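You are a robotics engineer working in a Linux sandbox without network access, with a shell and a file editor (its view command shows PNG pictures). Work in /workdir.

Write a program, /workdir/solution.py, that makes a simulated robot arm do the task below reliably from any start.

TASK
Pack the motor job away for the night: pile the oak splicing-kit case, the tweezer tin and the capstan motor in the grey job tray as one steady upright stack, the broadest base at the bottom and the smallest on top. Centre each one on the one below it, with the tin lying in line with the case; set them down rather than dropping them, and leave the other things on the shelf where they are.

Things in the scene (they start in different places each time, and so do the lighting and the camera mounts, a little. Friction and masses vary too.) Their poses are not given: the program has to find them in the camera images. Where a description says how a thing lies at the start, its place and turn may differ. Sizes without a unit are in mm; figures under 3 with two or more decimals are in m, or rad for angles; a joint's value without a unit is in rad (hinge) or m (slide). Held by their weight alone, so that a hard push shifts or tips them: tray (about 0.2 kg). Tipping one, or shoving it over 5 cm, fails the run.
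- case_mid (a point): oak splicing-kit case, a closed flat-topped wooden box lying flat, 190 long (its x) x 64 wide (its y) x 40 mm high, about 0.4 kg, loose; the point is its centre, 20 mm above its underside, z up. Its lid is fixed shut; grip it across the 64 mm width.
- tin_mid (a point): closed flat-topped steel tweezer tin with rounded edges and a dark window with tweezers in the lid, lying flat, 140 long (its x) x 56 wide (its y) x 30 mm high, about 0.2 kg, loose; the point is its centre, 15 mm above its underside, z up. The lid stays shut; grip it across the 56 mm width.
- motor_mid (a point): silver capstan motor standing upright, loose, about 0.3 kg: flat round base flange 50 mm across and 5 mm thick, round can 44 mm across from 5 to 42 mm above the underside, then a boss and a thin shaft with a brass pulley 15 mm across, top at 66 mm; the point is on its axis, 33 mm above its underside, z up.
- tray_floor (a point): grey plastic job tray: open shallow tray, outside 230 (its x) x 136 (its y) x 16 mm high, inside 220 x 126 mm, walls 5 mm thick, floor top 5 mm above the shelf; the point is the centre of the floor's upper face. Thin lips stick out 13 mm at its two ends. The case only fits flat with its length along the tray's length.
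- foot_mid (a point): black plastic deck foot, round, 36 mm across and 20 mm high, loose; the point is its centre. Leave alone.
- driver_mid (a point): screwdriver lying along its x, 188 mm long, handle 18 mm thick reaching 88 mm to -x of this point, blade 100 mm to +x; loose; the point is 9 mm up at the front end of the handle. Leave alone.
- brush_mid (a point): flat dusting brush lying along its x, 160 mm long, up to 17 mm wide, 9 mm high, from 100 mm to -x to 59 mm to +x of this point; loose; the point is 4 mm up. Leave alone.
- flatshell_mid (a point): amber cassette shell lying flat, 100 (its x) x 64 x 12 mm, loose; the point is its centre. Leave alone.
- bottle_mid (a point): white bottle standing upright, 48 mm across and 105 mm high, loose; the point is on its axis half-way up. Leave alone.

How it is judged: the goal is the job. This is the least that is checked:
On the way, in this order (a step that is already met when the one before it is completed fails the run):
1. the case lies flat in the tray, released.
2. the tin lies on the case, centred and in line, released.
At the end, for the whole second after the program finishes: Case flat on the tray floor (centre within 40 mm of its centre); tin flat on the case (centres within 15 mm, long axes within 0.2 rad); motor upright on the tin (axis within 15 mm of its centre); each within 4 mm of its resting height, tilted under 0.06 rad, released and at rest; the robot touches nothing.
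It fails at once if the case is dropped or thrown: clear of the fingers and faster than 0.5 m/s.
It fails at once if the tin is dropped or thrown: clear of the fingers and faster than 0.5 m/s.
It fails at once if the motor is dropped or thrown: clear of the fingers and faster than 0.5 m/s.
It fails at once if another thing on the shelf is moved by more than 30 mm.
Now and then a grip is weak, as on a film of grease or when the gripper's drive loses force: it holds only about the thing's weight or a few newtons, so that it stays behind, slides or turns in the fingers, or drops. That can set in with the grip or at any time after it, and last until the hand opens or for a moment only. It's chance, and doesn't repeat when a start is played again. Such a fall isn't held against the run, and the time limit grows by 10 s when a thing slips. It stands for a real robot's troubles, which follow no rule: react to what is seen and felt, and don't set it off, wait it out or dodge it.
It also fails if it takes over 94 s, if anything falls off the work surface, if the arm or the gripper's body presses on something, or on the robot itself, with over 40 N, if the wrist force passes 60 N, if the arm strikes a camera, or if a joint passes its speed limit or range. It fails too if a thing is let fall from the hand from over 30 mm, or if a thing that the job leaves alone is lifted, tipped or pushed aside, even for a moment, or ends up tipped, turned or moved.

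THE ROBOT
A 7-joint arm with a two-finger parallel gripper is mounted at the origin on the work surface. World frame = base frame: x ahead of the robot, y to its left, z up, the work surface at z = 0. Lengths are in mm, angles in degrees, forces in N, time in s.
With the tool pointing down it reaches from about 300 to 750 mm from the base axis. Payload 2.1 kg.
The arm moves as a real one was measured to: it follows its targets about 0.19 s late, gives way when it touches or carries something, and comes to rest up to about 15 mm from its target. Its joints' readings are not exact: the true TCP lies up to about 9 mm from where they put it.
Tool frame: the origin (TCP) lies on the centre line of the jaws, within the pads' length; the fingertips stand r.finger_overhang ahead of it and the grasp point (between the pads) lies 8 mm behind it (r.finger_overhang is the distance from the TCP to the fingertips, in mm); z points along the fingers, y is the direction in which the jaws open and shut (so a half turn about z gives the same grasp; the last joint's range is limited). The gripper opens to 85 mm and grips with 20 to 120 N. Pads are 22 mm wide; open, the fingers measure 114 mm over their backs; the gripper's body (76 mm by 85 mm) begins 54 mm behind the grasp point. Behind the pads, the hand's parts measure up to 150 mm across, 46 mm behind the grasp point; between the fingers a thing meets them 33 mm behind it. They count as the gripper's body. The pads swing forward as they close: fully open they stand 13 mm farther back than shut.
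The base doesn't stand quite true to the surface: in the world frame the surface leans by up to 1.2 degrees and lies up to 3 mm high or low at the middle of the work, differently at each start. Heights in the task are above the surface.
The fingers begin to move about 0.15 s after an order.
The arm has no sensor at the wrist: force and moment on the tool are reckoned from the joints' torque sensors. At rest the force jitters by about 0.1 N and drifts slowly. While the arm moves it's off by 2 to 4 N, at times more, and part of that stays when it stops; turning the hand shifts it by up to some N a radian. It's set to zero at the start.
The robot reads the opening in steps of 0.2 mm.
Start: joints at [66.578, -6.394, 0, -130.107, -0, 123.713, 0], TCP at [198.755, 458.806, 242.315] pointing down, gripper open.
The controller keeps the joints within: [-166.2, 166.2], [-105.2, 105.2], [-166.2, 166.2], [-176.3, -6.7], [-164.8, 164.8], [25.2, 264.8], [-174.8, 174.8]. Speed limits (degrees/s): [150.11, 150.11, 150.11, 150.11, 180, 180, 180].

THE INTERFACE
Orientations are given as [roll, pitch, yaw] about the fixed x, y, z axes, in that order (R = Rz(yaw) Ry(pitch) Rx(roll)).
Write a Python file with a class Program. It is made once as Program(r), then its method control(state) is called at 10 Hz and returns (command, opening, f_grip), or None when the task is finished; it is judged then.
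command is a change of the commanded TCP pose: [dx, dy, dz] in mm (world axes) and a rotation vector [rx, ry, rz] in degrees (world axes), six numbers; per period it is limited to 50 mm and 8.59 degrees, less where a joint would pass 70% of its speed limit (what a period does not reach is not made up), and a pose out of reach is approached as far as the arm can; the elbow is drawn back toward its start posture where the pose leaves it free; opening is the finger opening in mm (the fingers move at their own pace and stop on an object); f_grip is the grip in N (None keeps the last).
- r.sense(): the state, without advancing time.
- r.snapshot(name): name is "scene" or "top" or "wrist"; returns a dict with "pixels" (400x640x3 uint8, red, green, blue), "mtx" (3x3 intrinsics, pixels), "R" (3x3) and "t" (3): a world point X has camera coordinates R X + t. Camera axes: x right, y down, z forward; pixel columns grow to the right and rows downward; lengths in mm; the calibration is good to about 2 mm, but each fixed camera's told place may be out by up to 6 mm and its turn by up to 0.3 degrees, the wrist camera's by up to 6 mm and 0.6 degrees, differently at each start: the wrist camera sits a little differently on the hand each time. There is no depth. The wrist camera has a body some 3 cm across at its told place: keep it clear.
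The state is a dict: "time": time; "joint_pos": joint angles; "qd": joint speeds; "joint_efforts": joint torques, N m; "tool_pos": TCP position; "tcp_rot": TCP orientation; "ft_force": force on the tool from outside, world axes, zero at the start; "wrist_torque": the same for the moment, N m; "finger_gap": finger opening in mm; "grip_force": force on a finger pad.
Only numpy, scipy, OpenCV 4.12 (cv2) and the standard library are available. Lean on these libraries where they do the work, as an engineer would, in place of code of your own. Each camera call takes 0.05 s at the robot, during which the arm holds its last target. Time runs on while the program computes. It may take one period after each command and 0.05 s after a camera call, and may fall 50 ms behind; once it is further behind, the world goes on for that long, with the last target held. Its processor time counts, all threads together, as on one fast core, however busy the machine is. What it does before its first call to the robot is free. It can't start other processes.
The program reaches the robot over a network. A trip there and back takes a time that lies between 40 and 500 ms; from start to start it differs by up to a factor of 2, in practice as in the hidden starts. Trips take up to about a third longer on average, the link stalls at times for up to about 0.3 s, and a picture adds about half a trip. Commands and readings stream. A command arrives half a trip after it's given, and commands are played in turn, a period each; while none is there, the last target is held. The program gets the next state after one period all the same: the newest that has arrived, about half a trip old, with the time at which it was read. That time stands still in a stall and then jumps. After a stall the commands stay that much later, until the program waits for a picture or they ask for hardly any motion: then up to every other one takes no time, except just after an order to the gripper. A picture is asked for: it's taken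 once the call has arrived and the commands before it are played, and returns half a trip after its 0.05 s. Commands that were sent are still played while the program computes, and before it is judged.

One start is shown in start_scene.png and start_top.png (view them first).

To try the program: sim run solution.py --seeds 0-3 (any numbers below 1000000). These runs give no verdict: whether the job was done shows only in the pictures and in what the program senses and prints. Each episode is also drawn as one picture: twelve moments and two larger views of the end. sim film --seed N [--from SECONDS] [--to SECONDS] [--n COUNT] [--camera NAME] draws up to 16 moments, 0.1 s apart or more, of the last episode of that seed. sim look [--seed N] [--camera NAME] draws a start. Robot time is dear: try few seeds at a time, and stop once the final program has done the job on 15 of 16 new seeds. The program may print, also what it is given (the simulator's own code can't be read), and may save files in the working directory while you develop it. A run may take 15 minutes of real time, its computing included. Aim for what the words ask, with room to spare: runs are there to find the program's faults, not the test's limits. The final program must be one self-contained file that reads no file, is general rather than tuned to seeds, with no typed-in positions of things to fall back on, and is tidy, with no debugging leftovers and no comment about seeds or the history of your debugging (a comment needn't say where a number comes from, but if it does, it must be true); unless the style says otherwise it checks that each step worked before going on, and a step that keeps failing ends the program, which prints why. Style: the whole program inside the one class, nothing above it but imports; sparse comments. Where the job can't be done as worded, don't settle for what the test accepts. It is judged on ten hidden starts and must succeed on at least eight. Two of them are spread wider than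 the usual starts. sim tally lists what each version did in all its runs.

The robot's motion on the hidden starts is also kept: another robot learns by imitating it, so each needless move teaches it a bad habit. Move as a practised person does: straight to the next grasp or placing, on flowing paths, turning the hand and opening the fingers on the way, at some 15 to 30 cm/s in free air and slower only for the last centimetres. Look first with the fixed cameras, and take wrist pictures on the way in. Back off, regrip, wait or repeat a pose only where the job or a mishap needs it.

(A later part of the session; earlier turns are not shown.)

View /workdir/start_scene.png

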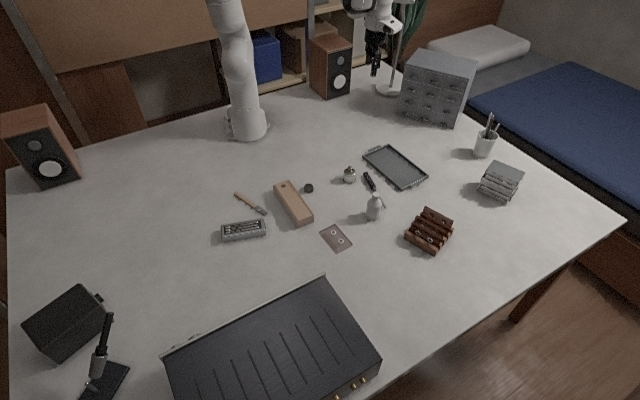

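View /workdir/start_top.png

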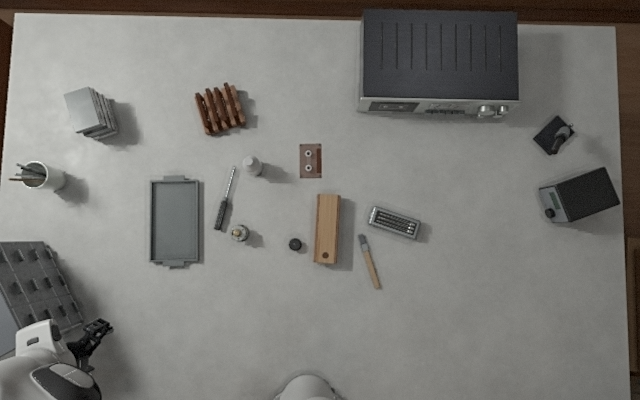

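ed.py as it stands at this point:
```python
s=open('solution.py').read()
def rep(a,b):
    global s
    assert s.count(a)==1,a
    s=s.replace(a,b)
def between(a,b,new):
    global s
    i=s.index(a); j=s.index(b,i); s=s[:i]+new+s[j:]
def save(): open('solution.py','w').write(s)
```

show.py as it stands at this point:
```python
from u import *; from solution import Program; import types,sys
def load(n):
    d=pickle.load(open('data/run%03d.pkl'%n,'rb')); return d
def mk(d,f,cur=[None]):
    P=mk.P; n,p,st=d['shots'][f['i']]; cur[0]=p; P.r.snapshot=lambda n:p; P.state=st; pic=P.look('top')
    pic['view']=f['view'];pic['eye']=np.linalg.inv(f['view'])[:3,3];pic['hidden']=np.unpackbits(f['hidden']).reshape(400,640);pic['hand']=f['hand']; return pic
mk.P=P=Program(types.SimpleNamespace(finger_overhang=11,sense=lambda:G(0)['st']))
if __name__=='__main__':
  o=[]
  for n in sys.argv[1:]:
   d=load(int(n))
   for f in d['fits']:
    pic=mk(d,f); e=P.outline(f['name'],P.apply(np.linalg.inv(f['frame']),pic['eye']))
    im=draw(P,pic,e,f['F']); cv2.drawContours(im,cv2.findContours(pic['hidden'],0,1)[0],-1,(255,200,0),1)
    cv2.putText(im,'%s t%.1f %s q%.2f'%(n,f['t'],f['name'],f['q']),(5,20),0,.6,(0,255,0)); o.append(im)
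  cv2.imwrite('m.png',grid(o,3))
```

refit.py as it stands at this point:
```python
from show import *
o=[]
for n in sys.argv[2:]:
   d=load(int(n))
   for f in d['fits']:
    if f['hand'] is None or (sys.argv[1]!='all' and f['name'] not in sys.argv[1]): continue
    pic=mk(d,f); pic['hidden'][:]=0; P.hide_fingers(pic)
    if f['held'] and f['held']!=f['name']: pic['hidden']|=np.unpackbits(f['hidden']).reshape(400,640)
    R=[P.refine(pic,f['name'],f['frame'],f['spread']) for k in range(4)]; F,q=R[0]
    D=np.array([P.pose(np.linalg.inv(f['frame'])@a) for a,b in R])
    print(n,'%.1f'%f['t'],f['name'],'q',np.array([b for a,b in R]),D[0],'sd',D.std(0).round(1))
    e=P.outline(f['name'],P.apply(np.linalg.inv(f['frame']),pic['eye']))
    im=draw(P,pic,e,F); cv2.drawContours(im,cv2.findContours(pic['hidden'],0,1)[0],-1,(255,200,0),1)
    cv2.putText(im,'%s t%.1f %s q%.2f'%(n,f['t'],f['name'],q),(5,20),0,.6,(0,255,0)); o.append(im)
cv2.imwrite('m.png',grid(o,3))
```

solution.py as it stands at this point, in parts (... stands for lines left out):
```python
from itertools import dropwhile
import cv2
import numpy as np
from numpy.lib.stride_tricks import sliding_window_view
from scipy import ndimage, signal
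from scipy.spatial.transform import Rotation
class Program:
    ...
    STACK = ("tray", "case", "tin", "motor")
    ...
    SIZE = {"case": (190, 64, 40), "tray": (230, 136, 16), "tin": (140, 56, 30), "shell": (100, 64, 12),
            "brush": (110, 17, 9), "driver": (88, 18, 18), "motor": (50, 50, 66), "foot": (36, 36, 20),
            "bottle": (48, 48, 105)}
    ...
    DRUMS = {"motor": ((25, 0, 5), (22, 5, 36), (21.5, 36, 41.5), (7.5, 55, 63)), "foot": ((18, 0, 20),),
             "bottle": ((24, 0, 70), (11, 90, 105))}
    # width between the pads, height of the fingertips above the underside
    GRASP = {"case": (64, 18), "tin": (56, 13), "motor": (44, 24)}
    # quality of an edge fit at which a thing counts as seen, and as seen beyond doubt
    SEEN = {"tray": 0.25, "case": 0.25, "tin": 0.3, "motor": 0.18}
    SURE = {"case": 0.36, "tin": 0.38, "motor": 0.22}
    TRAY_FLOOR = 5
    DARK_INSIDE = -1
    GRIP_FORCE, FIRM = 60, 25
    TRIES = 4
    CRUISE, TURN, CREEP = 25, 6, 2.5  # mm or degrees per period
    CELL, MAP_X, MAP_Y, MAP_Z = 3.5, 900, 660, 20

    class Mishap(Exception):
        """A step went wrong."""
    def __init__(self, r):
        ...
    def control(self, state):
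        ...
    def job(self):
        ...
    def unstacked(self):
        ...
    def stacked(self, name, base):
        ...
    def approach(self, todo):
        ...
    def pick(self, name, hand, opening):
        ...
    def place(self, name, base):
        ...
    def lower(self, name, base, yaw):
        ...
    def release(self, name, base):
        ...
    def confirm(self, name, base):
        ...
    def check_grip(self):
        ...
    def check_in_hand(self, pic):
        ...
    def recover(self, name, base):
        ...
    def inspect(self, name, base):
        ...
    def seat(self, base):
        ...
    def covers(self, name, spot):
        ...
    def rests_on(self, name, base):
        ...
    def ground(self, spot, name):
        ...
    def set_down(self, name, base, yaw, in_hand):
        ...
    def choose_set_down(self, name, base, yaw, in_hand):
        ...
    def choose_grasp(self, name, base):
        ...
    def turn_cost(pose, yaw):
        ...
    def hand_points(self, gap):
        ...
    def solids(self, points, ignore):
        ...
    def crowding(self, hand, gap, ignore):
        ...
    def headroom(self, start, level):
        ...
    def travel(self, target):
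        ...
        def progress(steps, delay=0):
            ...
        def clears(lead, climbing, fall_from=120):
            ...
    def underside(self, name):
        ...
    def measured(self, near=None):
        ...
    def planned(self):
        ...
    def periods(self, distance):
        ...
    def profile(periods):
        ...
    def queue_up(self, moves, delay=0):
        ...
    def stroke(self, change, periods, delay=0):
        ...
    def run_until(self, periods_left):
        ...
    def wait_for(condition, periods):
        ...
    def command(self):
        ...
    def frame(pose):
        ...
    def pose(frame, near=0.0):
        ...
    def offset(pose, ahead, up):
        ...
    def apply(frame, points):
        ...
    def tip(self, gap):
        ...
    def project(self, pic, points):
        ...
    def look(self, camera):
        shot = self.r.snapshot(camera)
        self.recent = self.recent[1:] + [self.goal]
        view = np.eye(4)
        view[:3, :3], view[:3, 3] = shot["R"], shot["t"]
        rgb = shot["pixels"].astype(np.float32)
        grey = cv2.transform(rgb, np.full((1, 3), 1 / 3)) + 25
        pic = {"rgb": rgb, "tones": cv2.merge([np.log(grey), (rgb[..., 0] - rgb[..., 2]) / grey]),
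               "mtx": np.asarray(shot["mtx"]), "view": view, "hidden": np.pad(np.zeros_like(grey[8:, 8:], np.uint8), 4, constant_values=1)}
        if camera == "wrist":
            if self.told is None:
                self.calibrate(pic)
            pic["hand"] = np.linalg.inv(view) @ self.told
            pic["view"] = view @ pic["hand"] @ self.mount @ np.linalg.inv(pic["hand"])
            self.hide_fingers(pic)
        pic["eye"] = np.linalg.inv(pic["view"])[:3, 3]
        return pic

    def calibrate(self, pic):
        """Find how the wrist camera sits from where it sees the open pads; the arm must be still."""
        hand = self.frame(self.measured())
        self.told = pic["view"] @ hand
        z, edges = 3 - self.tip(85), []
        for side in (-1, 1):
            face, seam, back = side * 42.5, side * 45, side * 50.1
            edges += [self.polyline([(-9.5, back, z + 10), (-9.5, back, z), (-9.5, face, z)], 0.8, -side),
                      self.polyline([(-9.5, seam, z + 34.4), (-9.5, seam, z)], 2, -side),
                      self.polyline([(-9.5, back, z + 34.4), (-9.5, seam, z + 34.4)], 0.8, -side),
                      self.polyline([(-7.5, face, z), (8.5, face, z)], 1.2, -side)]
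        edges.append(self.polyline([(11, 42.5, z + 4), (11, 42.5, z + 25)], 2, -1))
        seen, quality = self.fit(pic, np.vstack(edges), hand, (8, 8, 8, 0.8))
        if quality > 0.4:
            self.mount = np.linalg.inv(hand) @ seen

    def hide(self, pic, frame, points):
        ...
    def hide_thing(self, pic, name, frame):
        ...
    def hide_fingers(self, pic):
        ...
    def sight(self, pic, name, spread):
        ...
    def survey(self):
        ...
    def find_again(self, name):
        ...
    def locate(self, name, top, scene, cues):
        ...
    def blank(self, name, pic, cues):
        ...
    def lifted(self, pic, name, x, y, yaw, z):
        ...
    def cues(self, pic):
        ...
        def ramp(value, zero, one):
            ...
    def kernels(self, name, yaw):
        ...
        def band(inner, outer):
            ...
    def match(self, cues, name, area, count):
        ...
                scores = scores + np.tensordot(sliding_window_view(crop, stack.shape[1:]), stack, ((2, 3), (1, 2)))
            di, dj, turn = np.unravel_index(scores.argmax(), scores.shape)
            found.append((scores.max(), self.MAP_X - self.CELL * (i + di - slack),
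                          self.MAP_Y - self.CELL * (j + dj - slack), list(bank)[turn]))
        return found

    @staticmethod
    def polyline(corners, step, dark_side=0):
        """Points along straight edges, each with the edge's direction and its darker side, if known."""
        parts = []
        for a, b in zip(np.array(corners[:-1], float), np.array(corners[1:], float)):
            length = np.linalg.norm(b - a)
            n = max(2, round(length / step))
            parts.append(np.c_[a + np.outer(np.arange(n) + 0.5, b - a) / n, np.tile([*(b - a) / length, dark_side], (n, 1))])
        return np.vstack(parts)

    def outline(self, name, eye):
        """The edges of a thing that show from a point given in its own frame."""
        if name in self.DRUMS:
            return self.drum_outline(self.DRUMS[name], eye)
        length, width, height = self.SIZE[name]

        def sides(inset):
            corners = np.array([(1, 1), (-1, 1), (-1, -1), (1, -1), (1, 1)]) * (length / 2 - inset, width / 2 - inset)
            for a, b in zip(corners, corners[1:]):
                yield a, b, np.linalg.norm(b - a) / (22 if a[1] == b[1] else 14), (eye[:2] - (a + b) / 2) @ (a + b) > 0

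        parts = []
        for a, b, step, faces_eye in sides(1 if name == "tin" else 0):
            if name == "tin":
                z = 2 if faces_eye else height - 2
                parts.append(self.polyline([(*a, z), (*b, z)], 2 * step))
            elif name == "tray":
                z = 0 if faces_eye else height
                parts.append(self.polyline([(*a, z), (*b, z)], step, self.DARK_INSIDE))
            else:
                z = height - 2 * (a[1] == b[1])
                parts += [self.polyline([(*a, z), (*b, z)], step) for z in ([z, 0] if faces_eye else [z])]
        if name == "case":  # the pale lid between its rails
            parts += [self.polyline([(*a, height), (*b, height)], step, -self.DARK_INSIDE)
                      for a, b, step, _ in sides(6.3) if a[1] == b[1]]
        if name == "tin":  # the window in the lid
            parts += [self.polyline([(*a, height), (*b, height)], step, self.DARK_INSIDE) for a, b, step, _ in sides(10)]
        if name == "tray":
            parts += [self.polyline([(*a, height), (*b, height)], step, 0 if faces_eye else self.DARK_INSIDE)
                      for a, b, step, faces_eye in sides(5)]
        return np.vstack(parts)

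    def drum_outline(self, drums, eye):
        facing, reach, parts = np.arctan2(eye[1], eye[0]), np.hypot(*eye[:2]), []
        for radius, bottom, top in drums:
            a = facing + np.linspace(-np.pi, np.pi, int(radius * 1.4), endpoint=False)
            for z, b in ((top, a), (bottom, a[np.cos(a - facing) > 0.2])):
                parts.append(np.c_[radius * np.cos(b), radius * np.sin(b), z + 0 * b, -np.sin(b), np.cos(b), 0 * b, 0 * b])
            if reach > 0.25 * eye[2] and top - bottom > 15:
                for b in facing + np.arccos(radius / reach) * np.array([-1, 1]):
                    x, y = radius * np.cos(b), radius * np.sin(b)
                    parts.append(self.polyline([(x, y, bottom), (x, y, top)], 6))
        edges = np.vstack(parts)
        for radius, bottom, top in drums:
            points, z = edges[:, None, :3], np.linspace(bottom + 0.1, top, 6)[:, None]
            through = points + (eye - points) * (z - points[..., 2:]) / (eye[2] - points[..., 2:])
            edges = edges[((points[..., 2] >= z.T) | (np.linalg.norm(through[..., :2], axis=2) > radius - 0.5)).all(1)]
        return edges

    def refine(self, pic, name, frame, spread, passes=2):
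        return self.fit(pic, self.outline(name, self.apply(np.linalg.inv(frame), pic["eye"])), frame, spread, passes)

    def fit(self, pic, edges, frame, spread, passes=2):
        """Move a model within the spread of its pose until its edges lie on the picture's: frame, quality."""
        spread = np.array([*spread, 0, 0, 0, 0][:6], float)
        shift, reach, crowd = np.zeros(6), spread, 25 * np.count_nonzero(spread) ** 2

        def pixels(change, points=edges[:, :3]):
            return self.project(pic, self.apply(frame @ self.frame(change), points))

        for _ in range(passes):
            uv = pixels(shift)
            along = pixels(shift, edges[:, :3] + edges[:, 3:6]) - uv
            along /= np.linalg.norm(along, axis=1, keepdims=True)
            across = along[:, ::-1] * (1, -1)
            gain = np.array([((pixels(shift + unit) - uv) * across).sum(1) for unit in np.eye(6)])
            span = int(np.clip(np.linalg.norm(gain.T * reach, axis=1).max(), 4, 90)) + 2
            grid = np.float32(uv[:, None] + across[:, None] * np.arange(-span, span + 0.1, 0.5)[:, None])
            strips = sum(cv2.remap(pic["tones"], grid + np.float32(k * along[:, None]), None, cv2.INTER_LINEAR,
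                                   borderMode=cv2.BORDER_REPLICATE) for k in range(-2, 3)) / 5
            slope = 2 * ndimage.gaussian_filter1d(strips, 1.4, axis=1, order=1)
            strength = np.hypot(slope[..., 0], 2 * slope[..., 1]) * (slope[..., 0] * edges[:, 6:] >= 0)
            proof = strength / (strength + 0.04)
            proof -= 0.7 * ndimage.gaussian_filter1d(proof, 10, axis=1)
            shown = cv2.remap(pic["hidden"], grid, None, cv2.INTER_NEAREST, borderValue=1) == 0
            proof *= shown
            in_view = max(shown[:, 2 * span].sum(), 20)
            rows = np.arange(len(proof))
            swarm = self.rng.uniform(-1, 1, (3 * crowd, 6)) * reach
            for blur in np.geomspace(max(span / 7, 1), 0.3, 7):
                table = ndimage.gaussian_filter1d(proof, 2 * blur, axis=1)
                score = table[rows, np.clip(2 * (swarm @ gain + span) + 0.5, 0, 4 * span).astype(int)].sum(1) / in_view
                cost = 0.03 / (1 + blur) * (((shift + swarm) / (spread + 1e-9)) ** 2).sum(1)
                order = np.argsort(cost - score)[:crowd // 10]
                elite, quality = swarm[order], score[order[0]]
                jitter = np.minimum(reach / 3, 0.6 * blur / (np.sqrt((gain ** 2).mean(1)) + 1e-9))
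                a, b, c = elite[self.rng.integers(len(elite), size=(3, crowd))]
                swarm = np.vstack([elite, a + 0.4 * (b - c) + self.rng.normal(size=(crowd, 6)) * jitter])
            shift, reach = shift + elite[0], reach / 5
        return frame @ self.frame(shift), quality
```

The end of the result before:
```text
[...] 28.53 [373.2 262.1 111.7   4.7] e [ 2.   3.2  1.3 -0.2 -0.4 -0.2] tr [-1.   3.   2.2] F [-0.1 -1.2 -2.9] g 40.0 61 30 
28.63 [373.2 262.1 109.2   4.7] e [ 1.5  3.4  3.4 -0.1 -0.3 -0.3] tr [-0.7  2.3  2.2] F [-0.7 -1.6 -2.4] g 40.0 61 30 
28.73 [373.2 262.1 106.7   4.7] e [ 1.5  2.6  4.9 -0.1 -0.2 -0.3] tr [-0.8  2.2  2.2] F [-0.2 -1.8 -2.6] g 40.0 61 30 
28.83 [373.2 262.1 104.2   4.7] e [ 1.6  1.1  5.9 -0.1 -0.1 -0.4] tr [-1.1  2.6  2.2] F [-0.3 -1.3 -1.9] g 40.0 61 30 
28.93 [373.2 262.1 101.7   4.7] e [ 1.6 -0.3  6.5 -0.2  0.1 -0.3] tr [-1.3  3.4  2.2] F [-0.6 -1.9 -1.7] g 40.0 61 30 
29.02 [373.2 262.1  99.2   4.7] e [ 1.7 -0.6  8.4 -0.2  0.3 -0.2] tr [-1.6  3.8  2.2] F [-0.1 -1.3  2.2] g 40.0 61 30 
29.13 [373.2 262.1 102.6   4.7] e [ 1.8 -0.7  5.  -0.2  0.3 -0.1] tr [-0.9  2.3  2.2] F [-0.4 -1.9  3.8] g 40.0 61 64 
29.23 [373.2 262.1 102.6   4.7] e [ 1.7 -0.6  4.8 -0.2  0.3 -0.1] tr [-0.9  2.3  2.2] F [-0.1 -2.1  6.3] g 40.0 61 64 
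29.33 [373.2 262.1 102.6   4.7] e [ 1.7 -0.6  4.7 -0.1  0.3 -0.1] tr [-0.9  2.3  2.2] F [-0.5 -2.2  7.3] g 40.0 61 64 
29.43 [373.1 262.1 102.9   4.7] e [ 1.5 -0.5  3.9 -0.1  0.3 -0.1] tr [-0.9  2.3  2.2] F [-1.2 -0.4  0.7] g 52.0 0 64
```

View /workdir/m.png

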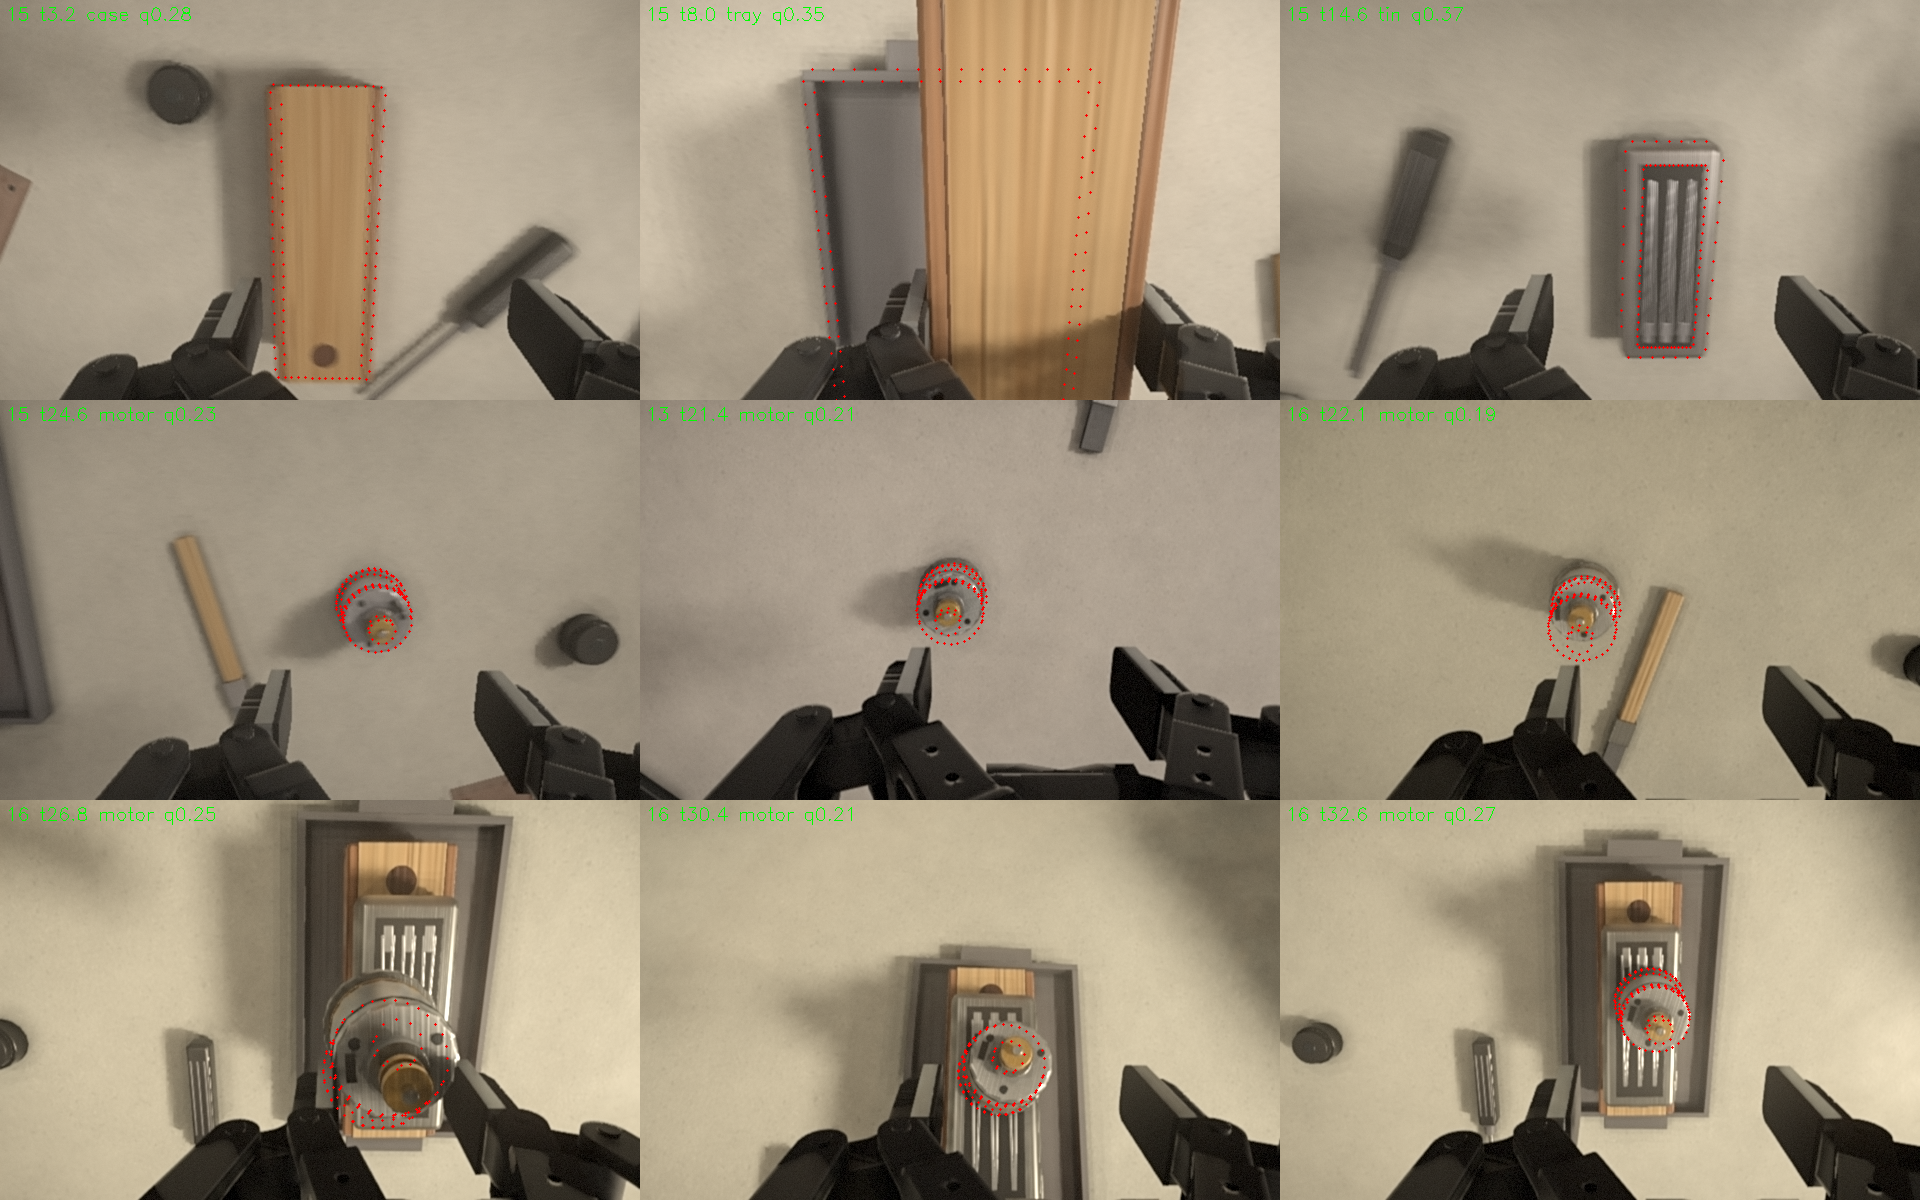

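```bash
cd /workdir; python3 - <<'E'
from ed import *
rep('''        pic = {"rgb": rgb, "tones": cv2.merge([np.log(grey), (rgb[..., 0] - rgb[..., 2]) / grey]),
               "mtx": np.asarray(shot["mtx"]), "view": view, "hidden": np.pad(np.zeros_like(grey[8:, 8:], np.uint8), 4, constant_values=1)}''',
'''        red, green, blue = cv2.split(rgb)
        pic = {"rgb": rgb, "tones": cv2.merge([np.log(grey), (red - blue) / grey, (green - blue) / grey]),
               "mtx": np.asarray(shot["mtx"]), "view": view,
               "hidden": np.pad(np.zeros_like(grey[8:, 8:], np.uint8), 4, constant_values=1)}''')
rep('''            strength = np.hypot(slope[..., 0], 2 * slope[..., 1]) * (slope[..., 0] * edges[:, 6:] >= 0)
''','''            kind = edges[:, 6:]
            strength = np.where(kind == self.BRASS_INSIDE, np.maximum(0, 2 * slope[..., 2]),
                                np.hypot(slope[..., 0], 2 * slope[..., 1]) * (slope[..., 0] * kind >= 0))
''')
rep('    DARK_INSIDE = -1\n','    DARK_INSIDE, BRASS_INSIDE = -1, 2  # kinds of edge; 0 is any contrast\n')
between('    def drum_outline','        edges = np.vstack(parts)\n        for radius','''    def drum_outline(self, name, eye):
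        drums, facing, reach, parts = self.DRUMS[name], np.arctan2(eye[1], eye[0]), np.hypot(*eye[:2]), []
        for radius, bottom, top in drums:
            pulley = name == "motor" and radius < 10
            a = facing + np.linspace(-np.pi, np.pi, 44 if pulley else int(radius * 1.4), endpoint=False)
            near = np.cos(a - facing) > 0.1
            for z, b in ((top, a[~near] if pulley else a), (bottom, a[near])):
                parts.append(np.c_[radius * np.cos(b), radius * np.sin(b), np.full_like(b, z), -np.sin(b), np.cos(b),
                                   np.zeros_like(b), np.full_like(b, self.BRASS_INSIDE * pulley)])
            if reach > 0.25 * eye[2] and top - bottom > 15:
                for b in facing + np.arccos(radius / reach) * np.array([-1, 1]):
                    x, y = radius * np.cos(b), radius * np.sin(b)
                    parts.append(self.polyline([(x, y, bottom), (x, y, top)], 6))
''')
rep('self.drum_outline(self.DRUMS[name], eye)','self.drum_outline(name, eye)')
rep('''        return self.fit(pic, self.outline(name, self.apply(np.linalg.inv(frame), pic["eye"])), frame, spread, passes)''',
'''        spread = np.array([*spread, 0, 0, 0, 0][:6], float) * [1, 1, 1, name not in self.DRUMS, 1, 1]
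        return self.fit(pic, self.outline(name, self.apply(np.linalg.inv(frame), pic["eye"])), frame, spread, passes)''')
rep('''        spread = np.array([*spread, 0, 0, 0, 0][:6], float)
        shift, reach, crowd = np.zeros(6), spread, 25 * np.count_nonzero(spread) ** 2''','''        shift, reach = np.zeros(6), spread
        crowd = 400 if np.count_nonzero(spread) > 2 else 100''')
rep('hand, (8, 8, 8, 0.8))','hand, np.array([8, 8, 8, 0.8, 0, 0]))')
save()
E
cat > t6.py <<'E'
from show import *
import glob
rng=np.random.default_rng(1); name=sys.argv[1]; o=[]
for n in range(len(glob.glob('data/run*'))):
  d=load(n)
  for f in d['fits']:
    if f['name']!=name or f['hand'] is None: continue
    held=f['held']==name
    if held and name!='motor': continue
    pic=mk(d,f)
    if not held and f['spread'][0]<12: continue
    sp=(16,3,8,0,5) if held else f['spread']
    base=f['frame'] if not held else f['hand']@P.frame([0,0,-32])
    F0,q0=max((P.refine(pic,name,base,sp) for k in range(3)),key=lambda a:a[1])
    R=[P.refine(pic,name,F0@P.frame(np.r_[rng.uniform(-.75,.75,4)*sp[:4]]*[1,1,.6,.4*(name!='motor')]),sp) for k in range(8)]
    e=np.array([np.linalg.norm((F-F0)[:2,3]) for F,q in R]); ez=np.array([(F-F0)[2,3] for F,q in R])
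    print(n,'%.1f'%f['t'],'H' if held else ' ','q %.2f minq %.2f maxerr %.1f z %.1f'%(q0,min(q for F,q in R),e.max(),abs(ez).max()),'vs run',(F0-f['F'])[:3,3].round(1),'<<<<' if e.max()>3 else '')
E
python3 t6.py motor
```

```text
0 20.9   q 0.29 minq 0.19 maxerr 2.6 z 4.7 vs run [0.6 0.4 0.2] 
0 24.5 H q 0.31 minq 0.27 maxerr 1.3 z 3.5 vs run [ 1.4  1.  -6.3] 
0 27.6   q 0.34 minq 0.31 maxerr 1.0 z 1.8 vs run [-0.6 -0.   2.8] 
1 22.6   q 0.34 minq 0.33 maxerr 1.2 z 2.6 vs run [-0.5 -0.5  2.5] 
1 26.2 H q 0.36 minq 0.17 maxerr 16.6 z 1.1 vs run [-0.2  0.3  2.6] <<<<
1 29.0   q 0.29 minq 0.27 maxerr 2.2 z 3.6 vs run [0.2 0.  2.1] 
2 22.6   q 0.32 minq 0.08 maxerr 33.9 z 3.2 vs run [0.3 0.2 1.7] <<<<
2 26.0 H q 0.34 minq 0.31 maxerr 0.8 z 1.6 vs run [0.3 0.  1.4] 
2 29.0   q 0.31 minq 0.28 maxerr 2.1 z 3.8 vs run [ 1.3 -0.2 -0.9] 
3 20.2   q 0.34 minq 0.16 maxerr 4.2 z 3.5 vs run [ 0.4 -0.4 -0.1] <<<<
3 23.3 H q 0.36 minq 0.34 maxerr 1.0 z 1.1 vs run [-0.8  0.4 -0.7] 
3 26.0   q 0.29 minq 0.26 maxerr 2.4 z 4.1 vs run [ 1.8 -0.4 -1.8] 
4 22.1   q 0.30 minq 0.08 maxerr 32.9 z 3.9 vs run [-1.1  0.3  3.9] <<<<
4 27.6 H q 0.35 minq 0.34 maxerr 0.5 z 1.5 vs run [-0.7 -0.   1.5] 
4 30.2   q 0.29 minq 0.27 maxerr 1.2 z 3.2 vs run [-0.4  0.1  3.7] 
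5 18.8   q 0.30 minq 0.12 maxerr 12.2 z 8.1 vs run [-1.3 -0.2  0.6] <<<<
5 22.1 H q 0.34 minq 0.34 maxerr 0.4 z 1.7 vs run [-0.2  0.4 -0.3] 
5 24.9   q 0.33 minq 0.30 maxerr 0.5 z 1.4 vs run [ 0.3  0.2 -1.9] 
6 23.7   q 0.35 minq 0.10 maxerr 35.2 z 5.1 vs run [-0.  -0.2 -0.1] <<<<
6 27.6 H q 0.36 minq 0.34 maxerr 0.5 z 0.7 vs run [ 0.4  0.5 -3.3] 
6 30.3   q 0.32 minq 0.30 maxerr 0.6 z 1.6 vs run [ 0.2  0.  -1. ] 
7 23.0   q 0.32 minq 0.10 maxerr 34.0 z 5.9 vs run [ 0.1  0.1 -1. ] <<<<
7 26.5 H q 0.39 minq 0.37 maxerr 0.7 z 1.1 vs run [ 0.2  0.2 -1.1] 
7 29.3   q 0.31 minq 0.20 maxerr 2.1 z 3.1 vs run [ 1.  -0.3 -1.5] 
8 25.4   q 0.35 minq 0.33 maxerr 1.0 z 4.9 vs run [ 0.3  0.1 -0.9] 
8 28.4 H q 0.33 minq 0.27 maxerr 1.3 z 2.0 vs run [-0.   0.1 -1.1] 
8 31.2   q 0.29 minq 0.29 maxerr 2.1 z 1.5 vs run [-1.4  0.1  0.5] 
9 22.5   q 0.33 minq 0.10 maxerr 32.5 z 6.9 vs run [ 0.3 -0.  -1.3] <<<<
9 26.2 H q 0.38 minq 0.32 maxerr 0.6 z 0.9 vs run [ 0.2  0.2 -0.4] 
9 29.0   q 0.31 minq 0.13 maxerr 14.6 z 1.6 vs run [ 0.2  0.3 -2.3] <<<<
11 28.2   q 0.29 minq 0.16 maxerr 3.0 z 1.8 vs run [-0.7 -0.4  2.1] <<<<
11 39.4   q 0.31 minq 0.10 maxerr 19.4 z 5.1 vs run [0.2 0.  0.2] <<<<
11 42.8 H q 0.36 minq 0.33 maxerr 0.3 z 0.4 vs run [ 0.2  0.3 -0.6] 
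11 45.7   q 0.31 minq 0.22 maxerr 1.6 z 1.3 vs run [ 0.8  0.8 -3. ] 
12 24.1   q 0.28 minq 0.30 maxerr 2.6 z 4.1 vs run [ 0.3  0.1 -1. ] 
12 28.6 H q 0.34 minq 0.34 maxerr 0.4 z 1.2 vs run [ 0.8  0.7 -2.3] 
12 31.2   q 0.29 minq 0.28 maxerr 2.0 z 4.0 vs run [ 0.2  0.3 -1.1] 
13 21.4   q 0.18 minq 0.09 maxerr 31.7 z 6.7 vs run [-0.4 -0.4 -0.6] <<<<
13 26.1 H q 0.24 minq 0.24 maxerr 0.6 z 7.7 vs run [-0.   0.1  6.7] 
13 28.7   q 0.30 minq 0.27 maxerr 0.9 z 2.9 vs run [ 0.  -0.1 -0.9] 
14 21.9   q 0.31 minq 0.09 maxerr 36.9 z 4.3 vs run [ 0.3  0.2 -1.5] <<<<
14 27.4 H q 0.34 minq 0.31 maxerr 2.0 z 2.2 vs run [-0.1  0.3  1.8] 
14 30.1   q 0.31 minq 0.31 maxerr 0.8 z 2.1 vs run [-0.2 -0.2 -0.1] 
15 24.6   q 0.27 minq 0.21 maxerr 1.4 z 2.7 vs run [-0.5  0.1  0.9] 
15 28.3 H q 0.34 minq 0.33 maxerr 2.7 z 1.5 vs run [-0.2  0.1  1.4] 
15 31.1   q 0.32 minq 0.30 maxerr 1.2 z 3.1 vs run [-0.1 -0.2  0.4] 
16 22.1   q 0.17 minq 0.11 maxerr 27.4 z 7.8 vs run [-0.1 -0.1 -0.2] <<<<
16 26.8 H q 0.24 minq 0.28 maxerr 1.5 z 7.8 vs run [-24.3  -1.8   8.6] 
16 30.4   q 0.29 minq 0.30 maxerr 0.9 z 4.0 vs run [-2.1  3.2  0.9] 
16 32.6   q 0.29 minq 0.18 maxerr 6.4 z 6.5 vs run [ 0.3  0.  -2.7] <<<<
16 35.0 H q 0.35 minq 0.34 maxerr 0.3 z 0.9 vs run [ 0.3  0.2 -2.1] 
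16 37.7   q 0.27 minq 0.19 maxerr 3.1 z 2.8 vs run [-0.5  0.1 -0.1] <<<<
```

```bash
cd /workdir; python3 - <<'E'
from ed import *
between('    def refine(self','    def fit(self','''    def refine(self, pic, name, frame, spread, passes=2):
        spread = np.array([*spread, 0, 0, 0, 0][:6], float)
        if name == "motor":
            frame = self.centre_on_pulley(pic, frame, max(spread[:3]) * 1.3)
            spread[:4] = np.minimum(spread[:4], (3 + spread[2] / 3, 3 + spread[2] / 6, np.inf, 0))
        return self.fit(pic, self.outline(name, self.apply(np.linalg.inv(frame), pic["eye"])), frame, spread, passes)

    def centre_on_pulley(self, pic, frame, reach):
        """Shift the motor to put its pulley on the nearby spot of brass; its rings alone are too alike."""
        radius, bottom, top = self.DRUMS["motor"][-1]
        pulley = self.apply(frame, [0, 0, (bottom + top) / 2])
        scale = pic["mtx"][0, 0] / self.apply(pic["view"], pulley)[2]
        uv, n = self.project(pic, pulley), int(np.clip(reach * scale, 2, 100))
        rim = int(2 * radius * abs(scale)) + 1
        yellow = cv2.getRectSubPix(pic["tones"][..., 2].copy(), (2 * (n + rim) + 1,) * 2, tuple(uv))
        spot = cv2.blur(yellow, (rim // 2 | 1,) * 2) - cv2.blur(yellow, (2 * rim + 1,) * 2)
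        uv += np.array(cv2.minMaxLoc(spot[rim:-rim, rim:-rim])[3]) - n
        ray = pic["view"][:3, :3].T @ np.linalg.solve(pic["mtx"], [*uv, 1])
        moved = frame.copy()
        moved[:3, 3] += pic["eye"] + ray * (pulley[2] - pic["eye"][2]) / ray[2] - pulley
        return moved

''')
save()
E
python3 t6.py motor; python3 t6.py case | awk '{print}' | grep -c . ; python3 t6.py case | grep '<<<<';echo tin; python3 t6.py tin | grep '<<<<'; echo tray; python3 t6.py tray
```

```text
0 20.9   q 0.31 minq 0.31 maxerr 1.0 z 1.7 vs run [-1.5  0.2  4.5] 
0 24.5 H q 0.30 minq 0.32 maxerr 1.6 z 4.7 vs run [ 1.   0.7 -4.7] 
0 27.6   q 0.33 minq 0.33 maxerr 0.9 z 2.0 vs run [-0.6 -0.   2.8] 
1 22.6   q 0.33 minq 0.33 maxerr 1.1 z 2.8 vs run [-0.7 -0.4  2.8] 
1 26.2 H q 0.37 minq 0.36 maxerr 0.7 z 1.3 vs run [-0.5  0.5  2. ] 
1 29.0   q 0.28 minq 0.28 maxerr 2.6 z 5.2 vs run [ 0.1 -0.2  2.1] 
2 22.6   q 0.31 minq 0.31 maxerr 0.3 z 0.9 vs run [0.5 0.2 1.2] 
2 26.0 H q 0.33 minq 0.34 maxerr 0.2 z 1.2 vs run [-0.2  0.4 -0.6] 
2 29.0   q 0.30 minq 0.29 maxerr 0.4 z 1.5 vs run [-0.9 -0.   3. ] 
3 20.2   q 0.32 minq 0.32 maxerr 0.7 z 1.7 vs run [-0.4 -0.3  2.3] 
3 23.3 H q 0.37 minq 0.37 maxerr 1.1 z 0.7 vs run [-0.9  0.5 -0.7] 
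3 26.0   q 0.28 minq 0.27 maxerr 2.6 z 5.0 vs run [ 0.2 -0.2  2. ] 
4 22.1   q 0.30 minq 0.30 maxerr 0.4 z 0.9 vs run [-1.5  0.2  5.3] 
4 27.6 H q 0.35 minq 0.35 maxerr 0.2 z 1.1 vs run [-1.  -0.2  2.8] 
4 30.2   q 0.28 minq 0.28 maxerr 0.6 z 1.6 vs run [ 0.  -0.   2.6] 
5 18.8   q 0.30 minq 0.30 maxerr 0.7 z 2.4 vs run [-2.  -0.3  1.8] 
5 22.1 H q 0.35 minq 0.34 maxerr 0.4 z 0.9 vs run [-0.4  0.2  0.7] 
5 24.9   q 0.31 minq 0.29 maxerr 1.9 z 2.7 vs run [ 0.1  0.2 -1.5] 
6 23.7   q 0.34 minq 0.33 maxerr 0.3 z 1.0 vs run [-0.1 -0.   0.4] 
6 27.6 H q 0.35 minq 0.34 maxerr 0.6 z 1.3 vs run [-0.3  0.1 -2.5] 
6 30.3   q 0.29 minq 0.28 maxerr 1.4 z 3.5 vs run [-3.1  0.2  5.7] 
7 23.0   q 0.32 minq 0.31 maxerr 1.1 z 2.3 vs run [-0.2 -0.1 -0.9] 
7 26.5 H q 0.38 minq 0.38 maxerr 0.3 z 0.9 vs run [ 0.1  0.2 -0.9] 
7 29.3   q 0.30 minq 0.30 maxerr 1.0 z 2.9 vs run [-1.  -0.7  1.9] 
8 25.4   q 0.34 minq 0.33 maxerr 0.4 z 1.4 vs run [-0.4 -0.   0.6] 
8 28.4 H q 0.33 minq 0.33 maxerr 0.7 z 2.3 vs run [ 0.1  0.1 -1.1] 
8 31.2   q 0.28 minq 0.27 maxerr 0.4 z 1.1 vs run [-1.7 -0.1  1.5] 
9 22.5   q 0.31 minq 0.30 maxerr 3.8 z 7.7 vs run [-0.   0.  -0.3] <<<<
9 26.2 H q 0.37 minq 0.37 maxerr 0.4 z 0.6 vs run [ 0.1  0.3 -0.5] 
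9 29.0   q 0.29 minq 0.29 maxerr 1.6 z 4.1 vs run [-3.3 -0.3  4.5] 
11 28.2   q 0.29 minq 0.29 maxerr 0.6 z 2.2 vs run [-0.6 -0.2  2.3] 
11 39.4   q 0.31 minq 0.30 maxerr 0.7 z 3.3 vs run [ 0.3 -0.1 -0.8] 
11 42.8 H q 0.35 minq 0.34 maxerr 0.6 z 0.8 vs run [ 0.1  0.4 -0.7] 
11 45.7   q 0.30 minq 0.29 maxerr 0.9 z 2.4 vs run [ 0.4  0.6 -1.5] 
12 24.1   q 0.31 minq 0.30 maxerr 1.2 z 4.0 vs run [-2.2  0.1  3.6] 
12 28.6 H q 0.32 minq 0.33 maxerr 0.6 z 2.3 vs run [ 0.2  0.5 -0.3] 
12 31.2   q 0.29 minq 0.28 maxerr 1.0 z 2.5 vs run [-0.2  0.3 -0.4] 
13 21.4   q 0.31 minq 0.31 maxerr 1.8 z 4.1 vs run [-5.3  0.1 -1.5] 
13 26.1 H q 0.33 minq 0.31 maxerr 0.4 z 1.6 vs run [-0.5 -0.   3.9] 
13 28.7   q 0.27 minq 0.27 maxerr 1.9 z 3.4 vs run [-1.5 -0.2  1.3] 
14 21.9   q 0.30 minq 0.30 maxerr 2.8 z 5.3 vs run [-2.5 -0.7  3.7] 
14 27.4 H q 0.34 minq 0.34 maxerr 0.3 z 0.3 vs run [-0.2  0.2  1.6] 
14 30.1   q 0.30 minq 0.29 maxerr 1.9 z 2.9 vs run [-1.  -0.6  2.4] 
15 24.6   q 0.26 minq 0.26 maxerr 0.6 z 2.1 vs run [-0.3 -0.1  0.6] 
15 28.3 H q 0.33 minq 0.33 maxerr 0.8 z 2.1 vs run [-0.6 -0.2  2.8] 
15 31.1   q 0.31 minq 0.30 maxerr 1.3 z 1.9 vs run [-1.2 -0.   1.6] 
16 22.1   q 0.28 minq 0.27 maxerr 1.6 z 2.8 vs run [-10.8  -1.5  -7.1] 
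16 26.8 H q 0.22 minq 0.20 maxerr 6.0 z 8.2 vs run [-29.7  -3.4   9.3] <<<<
16 30.4   q 0.31 minq 0.30 maxerr 0.6 z 2.2 vs run [-2.   3.2  1.6] 
16 32.6   q 0.29 minq 0.28 maxerr 3.8 z 7.9 vs run [ 0.2  0.1 -2.5] <<<<
16 35.0 H q 0.35 minq 0.34 maxerr 0.3 z 0.7 vs run [ 0.4  0.2 -2.5] 
16 37.7   q 0.27 minq 0.27 maxerr 0.7 z 1.2 vs run [-1.7 -0.5  2. ] 
36
1 11.3   q 0.53 minq 0.44 maxerr 14.5 z 0.9 vs run [10.1  2.3 16.5] <<<<
7 12.7   q 0.42 minq 0.42 maxerr 11.4 z 1.3 vs run [-0.1 -0.2  0.2] <<<<
8 14.7   q 0.46 minq 0.43 maxerr 8.6 z 2.9 vs run [-0.3  0.1  0.6] <<<<
9 12.2   q 0.41 minq 0.37 maxerr 9.2 z 1.8 vs run [-0.1 -0.1 -0.1] <<<<
12 14.6   q 0.48 minq 0.47 maxerr 5.7 z 2.8 vs run [-0.1 -0.1  0.1] <<<<
14 10.4   q 0.44 minq 0.43 maxerr 9.0 z 2.2 vs run [ 0.3 -0.   0.5] <<<<
16 11.3   q 0.44 minq 0.42 maxerr 12.0 z 2.5 vs run [ 0.3 -0.1 -1.2] <<<<
tin
tray
0 7.0   q 0.49 minq 0.48 maxerr 4.7 z 4.6 vs run [-0.  -3.9  4.9] <<<<
1 7.8   q 0.36 minq 0.34 maxerr 5.1 z 7.9 vs run [ 0.5 -0.2  0.1] <<<<
2 7.2   q 0.49 minq 0.43 maxerr 12.9 z 0.2 vs run [ 0.1  0.1 -0.2] <<<<
3 6.9   q 0.46 minq 0.45 maxerr 4.7 z 0.3 vs run [ 0.4 -0.1  0. ] <<<<
4 7.4   q 0.53 minq 0.47 maxerr 15.0 z 0.3 vs run [0.  0.2 0.1] <<<<
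5 6.9   q 0.43 minq 0.41 maxerr 5.4 z 7.0 vs run [-0.2  2.   6.9] <<<<
6 7.6   q 0.51 minq 0.49 maxerr 5.0 z 2.7 vs run [ 0.2 -0.   9.9] <<<<
7 9.4   q 0.29 minq 0.25 maxerr 5.9 z 1.4 vs run [0.2 0.1 6.1] <<<<
8 11.5   q 0.53 minq 0.48 maxerr 3.9 z 2.4 vs run [-0.1 -0.1  4.1] <<<<
9 9.4   q 0.32 minq 0.28 maxerr 10.4 z 4.3 vs run [ 0.  -2.2 -0.8] <<<<
10 6.3   q 0.43 minq 0.36 maxerr 12.3 z 4.5 vs run [-0.1  0.1  2.4] <<<<
11 6.5   q 0.40 minq 0.35 maxerr 11.5 z 3.4 vs run [-0.4  2.4 -0.7] <<<<
12 6.7   q 0.50 minq 0.50 maxerr 2.2 z 3.3 vs run [ 0.  -0.6  0.9] 
12 11.6   q 0.32 minq 0.30 maxerr 15.3 z 2.6 vs run [ 4.7  0.5 -1.4] <<<<
13 8.2   q 0.50 minq 0.50 maxerr 2.1 z 3.8 vs run [0.1 0.2 2.3] 
14 7.2   q 0.49 minq 0.49 maxerr 2.1 z 4.4 vs run [-0.  -0.4  5.6] 
15 8.0   q 0.36 minq 0.34 maxerr 5.0 z 4.0 vs run [4.9 0.4 1.4] <<<<
16 7.8   q 0.37 minq 0.32 maxerr 11.0 z 6.5 vs run [-0.2  0.   9.8] <<<<
```

```bash
cd /workdir; python3 - <<'E'
from ed import *
between('        def sides(inset)','    def drum_outline','''        def sides(inset, end_points):
            half = length / 2 - inset, width / 2 - inset
            corners = np.array([(1, 1), (-1, 1), (-1, -1), (1, -1), (1, 1)]) * half
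            for a, b in zip(corners, corners[1:]):
                is_long = a[1] == b[1]
                step = np.linalg.norm(b - a) / (22 if is_long else end_points)
                yield a, b, step, is_long, (eye[:2] - (a + b) / 2) @ (a + b) > 0

        def edge(a, b, z, step, kind=0):
            parts.append(self.polyline([(*a, z), (*b, z)], step, kind))

        parts = []
        if name == "case":  # a pale lid between two lower rails
            for a, b, step, is_long, faces_eye in sides(0, 18):
                edge(a, b, 0 if faces_eye else height - 2 * is_long, step, self.WARM_INSIDE)
                if faces_eye:
                    edge(a, b, height - 2 * is_long, step)
            for a, b, step, is_long, _ in sides(6.3, 1):
                if is_long:
                    edge(a, b, height, step, self.PALE_INSIDE)
        elif name == "tin":  # a rounded body and the window in its lid
            for a, b, step, _, faces_eye in sides(1, 14):
                edge(a, b, 2 if faces_eye else height - 2, 2 * step)
            for a, b, step, _, _ in sides(10, 14):
                edge(a, b, height, step, self.DARK_INSIDE)
        else:  # the outside and the inside of the tray's wall
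            for a, b, step, _, faces_eye in sides(0, 50):
                edge(a, b, 0 if faces_eye else height, step, self.DARK_INSIDE)
            for a, b, step, _, faces_eye in sides(5, 50):
                edge(a, b, height, step, 0 if faces_eye else self.DARK_INSIDE)
        return np.vstack(parts)

''')
rep('DARK_INSIDE, BRASS_INSIDE = -1, 2','DARK_INSIDE, PALE_INSIDE, WARM_INSIDE = -1, 1, 2')
rep('kind == self.BRASS_INSIDE, np.maximum(0, 2 * slope[..., 2])','kind == self.WARM_INSIDE, np.maximum(0, 2 * slope[..., 1])')
rep('self.BRASS_INSIDE * pulley','self.WARM_INSIDE * pulley')
rep('''cv2.merge([np.log(grey), (red - blue) / grey, (green - blue) / grey]),
''','''cv2.merge([np.log(grey), (red - blue) / grey]), "yellow": (green - blue) / grey,
''')
rep('pic["tones"][..., 2].copy()','pic["yellow"]')
rep('''def polyline(corners, step, dark_side=0):
        """Points along straight edges, each with the edge's direction and its darker side, if known."""''','''def polyline(corners, step, kind=0):
        """Points along straight edges, each with the edge's direction and kind."""''')
rep('length, dark_side]','length, kind]')
save()
E
sed -i "s/'vs run'/'dx %.1f'%max(abs((np.linalg.inv(F0)@F)[0,3]) for F,q in R),'vs run'/" t6.py
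python3 t6.py case;echo tray; python3 t6.py tray; python3 t6.py motor | awk '{print $(NF>0?1:1),$0}' | grep '<<<<'; python3 refit.py case 5 6 7 13 14 15 16 | awk 'NR%3==2'
```

```text
0 2.7   q 0.56 minq 0.56 maxerr 0.4 z 1.4 dx 0.4 vs run [ 0.3 -0.8 -0.4] 
0 9.8   q 0.54 minq 0.54 maxerr 0.2 z 0.6 dx 0.1 vs run [-0.6  0.1 -1.1] 
1 3.9   q 0.54 minq 0.50 maxerr 0.2 z 1.5 dx 0.2 vs run [-0.7  0.1  0.1] 
1 11.3   q 0.54 minq 0.44 maxerr 13.2 z 1.0 dx 13.2 vs run [ 8.5  2.1 16.7] <<<<
2 3.4   q 0.53 minq 0.49 maxerr 0.4 z 0.8 dx 0.4 vs run [-0.7  0.1 -0.2] 
2 10.1   q 0.50 minq 0.50 maxerr 0.2 z 0.9 dx 0.1 vs run [-0.5  0.6  0.2] 
3 3.5   q 0.56 minq 0.44 maxerr 0.9 z 4.4 dx 0.6 vs run [ 0.3  0.4 -1.9] 
3 10.0   q 0.51 minq 0.51 maxerr 0.3 z 0.5 dx 0.3 vs run [-0.6 -0.3 -2. ] 
4 3.4   q 0.51 minq 0.50 maxerr 0.5 z 0.9 dx 0.4 vs run [ 0.  -0.2 -0.6] 
4 10.3   q 0.55 minq 0.55 maxerr 0.2 z 0.5 dx 0.2 vs run [-0.9 -0.  -0. ] 
5 2.8   q 0.54 minq 0.53 maxerr 0.3 z 1.0 dx 0.3 vs run [-0.6 -0.8 -0.5] 
5 10.0   q 0.43 minq 0.43 maxerr 9.0 z 1.4 dx 9.0 vs run [-1.  -0.1 -0.4] <<<<
6 3.2   q 0.50 minq 0.48 maxerr 0.6 z 3.1 dx 0.5 vs run [-0.1 -0.   1.6] 
6 10.9   q 0.48 minq 0.40 maxerr 0.2 z 0.7 dx 0.2 vs run [ 0.8 -0.3 -0.3] 
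7 4.0   q 0.55 minq 0.53 maxerr 0.5 z 1.1 dx 0.5 vs run [-0.2  0.3  0. ] 
7 12.7   q 0.41 minq 0.40 maxerr 8.9 z 0.9 dx 8.9 vs run [-1.2 -0.1  0.3] <<<<
8 3.3   q 0.57 minq 0.48 maxerr 0.6 z 1.6 dx 0.5 vs run [-0.2  0.1  0.3] 
8 8.3   q 0.53 minq 0.44 maxerr 0.4 z 0.6 dx 0.4 vs run [ 0.3  0.  -0.6] 
8 14.7   q 0.47 minq 0.47 maxerr 0.6 z 1.1 dx 0.6 vs run [0.1 0.1 0.2] 
9 4.0   q 0.50 minq 0.50 maxerr 0.3 z 1.0 dx 0.3 vs run [-0.1  0.2 -0.1] 
9 12.2   q 0.39 minq 0.32 maxerr 6.2 z 1.6 dx 6.2 vs run [ 5.  -0.2  0.6] <<<<
10 2.8   q 0.53 minq 0.51 maxerr 0.8 z 1.5 dx 0.8 vs run [-0.8 -0.2 -0.1] 
10 9.3   q 0.48 minq 0.44 maxerr 0.3 z 0.8 dx 0.3 vs run [ 0.7  0.  -0.4] 
11 2.4   q 0.48 minq 0.48 maxerr 0.5 z 0.7 dx 0.5 vs run [ 0.1  0.8 -0.3] 
11 9.5   q 0.44 minq 0.38 maxerr 2.9 z 3.1 dx 2.9 vs run [ 1.3 -0.  -0.5] 
12 3.2   q 0.52 minq 0.49 maxerr 2.4 z 1.6 dx 2.4 vs run [ 0.  -0.3  0.3] 
12 9.1   q 0.47 minq 0.46 maxerr 1.9 z 1.1 dx 1.9 vs run [-0.3 -0.3  3.8] 
12 14.6   q 0.48 minq 0.48 maxerr 0.4 z 0.9 dx 0.4 vs run [ 0.6 -0.3 -0.4] 
13 4.3   q 0.55 minq 0.54 maxerr 0.7 z 0.7 dx 0.7 vs run [-0.4 -0.2 -0.4] 
13 11.4   q 0.48 minq 0.47 maxerr 1.4 z 2.0 dx 1.4 vs run [ 0.  -0.1  0.5] 
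14 3.9   q 0.52 minq 0.52 maxerr 0.5 z 0.7 dx 0.5 vs run [-0.2  0.2 -0.5] 
14 10.4   q 0.41 minq 0.41 maxerr 6.0 z 2.3 dx 6.0 vs run [-0.6 -0.2  0.1] <<<<
15 3.2   q 0.29 minq 0.29 maxerr 0.6 z 2.0 dx 0.5 vs run [-0.7 -0.3  2.1] 
15 10.9   q 0.36 minq 0.34 maxerr 1.1 z 0.8 dx 1.1 vs run [-0.3  0.   0. ] 
16 3.8   q 0.50 minq 0.49 maxerr 0.3 z 2.0 dx 0.3 vs run [-0.   0.2  0.4] 
16 11.3   q 0.45 minq 0.37 maxerr 0.6 z 1.1 dx 0.6 vs run [ 0.4 -0.2 -1. ] 
tray
0 7.0   q 0.48 minq 0.44 maxerr 5.1 z 4.3 dx 5.0 vs run [-0.2 -3.8  5. ] <<<<
1 7.8   q 0.31 minq 0.29 maxerr 1.6 z 6.8 dx 1.2 vs run [ 0.8 -4.1  7.2] 
2 7.2   q 0.50 minq 0.48 maxerr 0.6 z 0.4 dx 0.6 vs run [ 0.1  0.  -0.1] 
3 6.9   q 0.46 minq 0.42 maxerr 5.0 z 0.1 dx 5.0 vs run [ 0.1 -0.2  0.1] <<<<
4 7.4   q 0.51 minq 0.49 maxerr 0.3 z 0.4 dx 0.2 vs run [ 0.2  0.1 -0.1] 
5 6.9   q 0.42 minq 0.35 maxerr 5.3 z 8.9 dx 5.3 vs run [-0.1  0.6  3.7] <<<<
6 7.6   q 0.46 minq 0.43 maxerr 5.0 z 2.6 dx 5.0 vs run [ 0.  -0.1  9.3] <<<<
7 9.4   q 0.40 minq 0.28 maxerr 3.8 z 6.5 dx 0.3 vs run [ 0.1  3.7 -0.3] <<<<
8 11.5   q 0.50 minq 0.44 maxerr 4.0 z 3.4 dx 3.9 vs run [-0.   0.3  4.9] <<<<
9 9.4   q 0.29 minq 0.23 maxerr 10.4 z 3.0 dx 10.3 vs run [ 0.1 -0.4 -3.5] <<<<
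10 6.3   q 0.41 minq 0.28 maxerr 12.5 z 3.3 dx 12.4 vs run [-0.1  0.1  2. ] <<<<
11 6.5   q 0.31 minq 0.27 maxerr 2.9 z 3.3 dx 2.4 vs run [-9.6  0.6  1.2] 
12 6.7   q 0.51 minq 0.51 maxerr 3.0 z 4.7 dx 0.4 vs run [ 0.3 -1.8  2.8] <<<<
12 11.6   q 0.21 minq 0.20 maxerr 23.3 z 3.6 dx 23.0 vs run [ 6.1  0.8 -2.4] <<<<
13 8.2   q 0.51 minq 0.50 maxerr 2.1 z 3.5 dx 0.5 vs run [0.  0.1 2.5] 
14 7.2   q 0.46 minq 0.45 maxerr 1.8 z 3.7 dx 0.3 vs run [-0.2  0.2  6.3] 
15 8.0   q 0.36 minq 0.33 maxerr 5.5 z 3.7 dx 5.3 vs run [-0.1 -0.6 -1.2] <<<<
16 7.8   q 0.36 minq 0.29 maxerr 5.5 z 5.1 dx 5.1 vs run [-0.8 -0.4  9.8] <<<<
9 9 22.5   q 0.32 minq 0.31 maxerr 3.8 z 7.8 dx 3.7 vs run [-0.2  0.1  0. ] <<<<
16 16 32.6   q 0.30 minq 0.29 maxerr 3.7 z 7.9 dx 3.7 vs run [ 0.3  0.2 -2.5] <<<<
5 6.9 case q [0.56 0.57 0.56 0.56] [ 0.    0.48  1.55 -0.18 -0.21  0.  ] sd [0.  0.1 0.1 0.  0.1 0. ]
6 7.6 case q [0.52 0.52 0.52 0.52] [ 0.    0.05  1.84  0.19  0.22 -0.  ] sd [0.  0.  0.1 0.  0.1 0. ]
7 9.4 case q [0.56 0.56 0.55 0.56] [ 0.    0.    3.48  0.16 -1.08 -0.  ] sd [0.  0.  0.1 0.  0.1 0. ]
13 8.2 case q [0.55 0.55 0.55 0.56] [-0.    0.04  2.78  0.21  0.43 -0.  ] sd [0.  0.1 0.3 0.1 0.1 0. ]
14 7.2 case q [0.54 0.54 0.54 0.54] [-0.    0.21  3.67  0.12 -2.09  0.  ] sd [0.  0.  0.1 0.  0.1 0. ]
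15 8.0 case q [0.54 0.55 0.54 0.55] [-0.    0.23  3.64  0.36  0.33 -0.  ] sd [0.  0.  0.1 0.  0.1 0. ]
16 7.8 case q [0.58 0.58 0.58 0.58] [ 0.    0.17  1.72  0.42 -1.33 -0.  ] sd [0.  0.  0.1 0.1 0.2 0. ]
```

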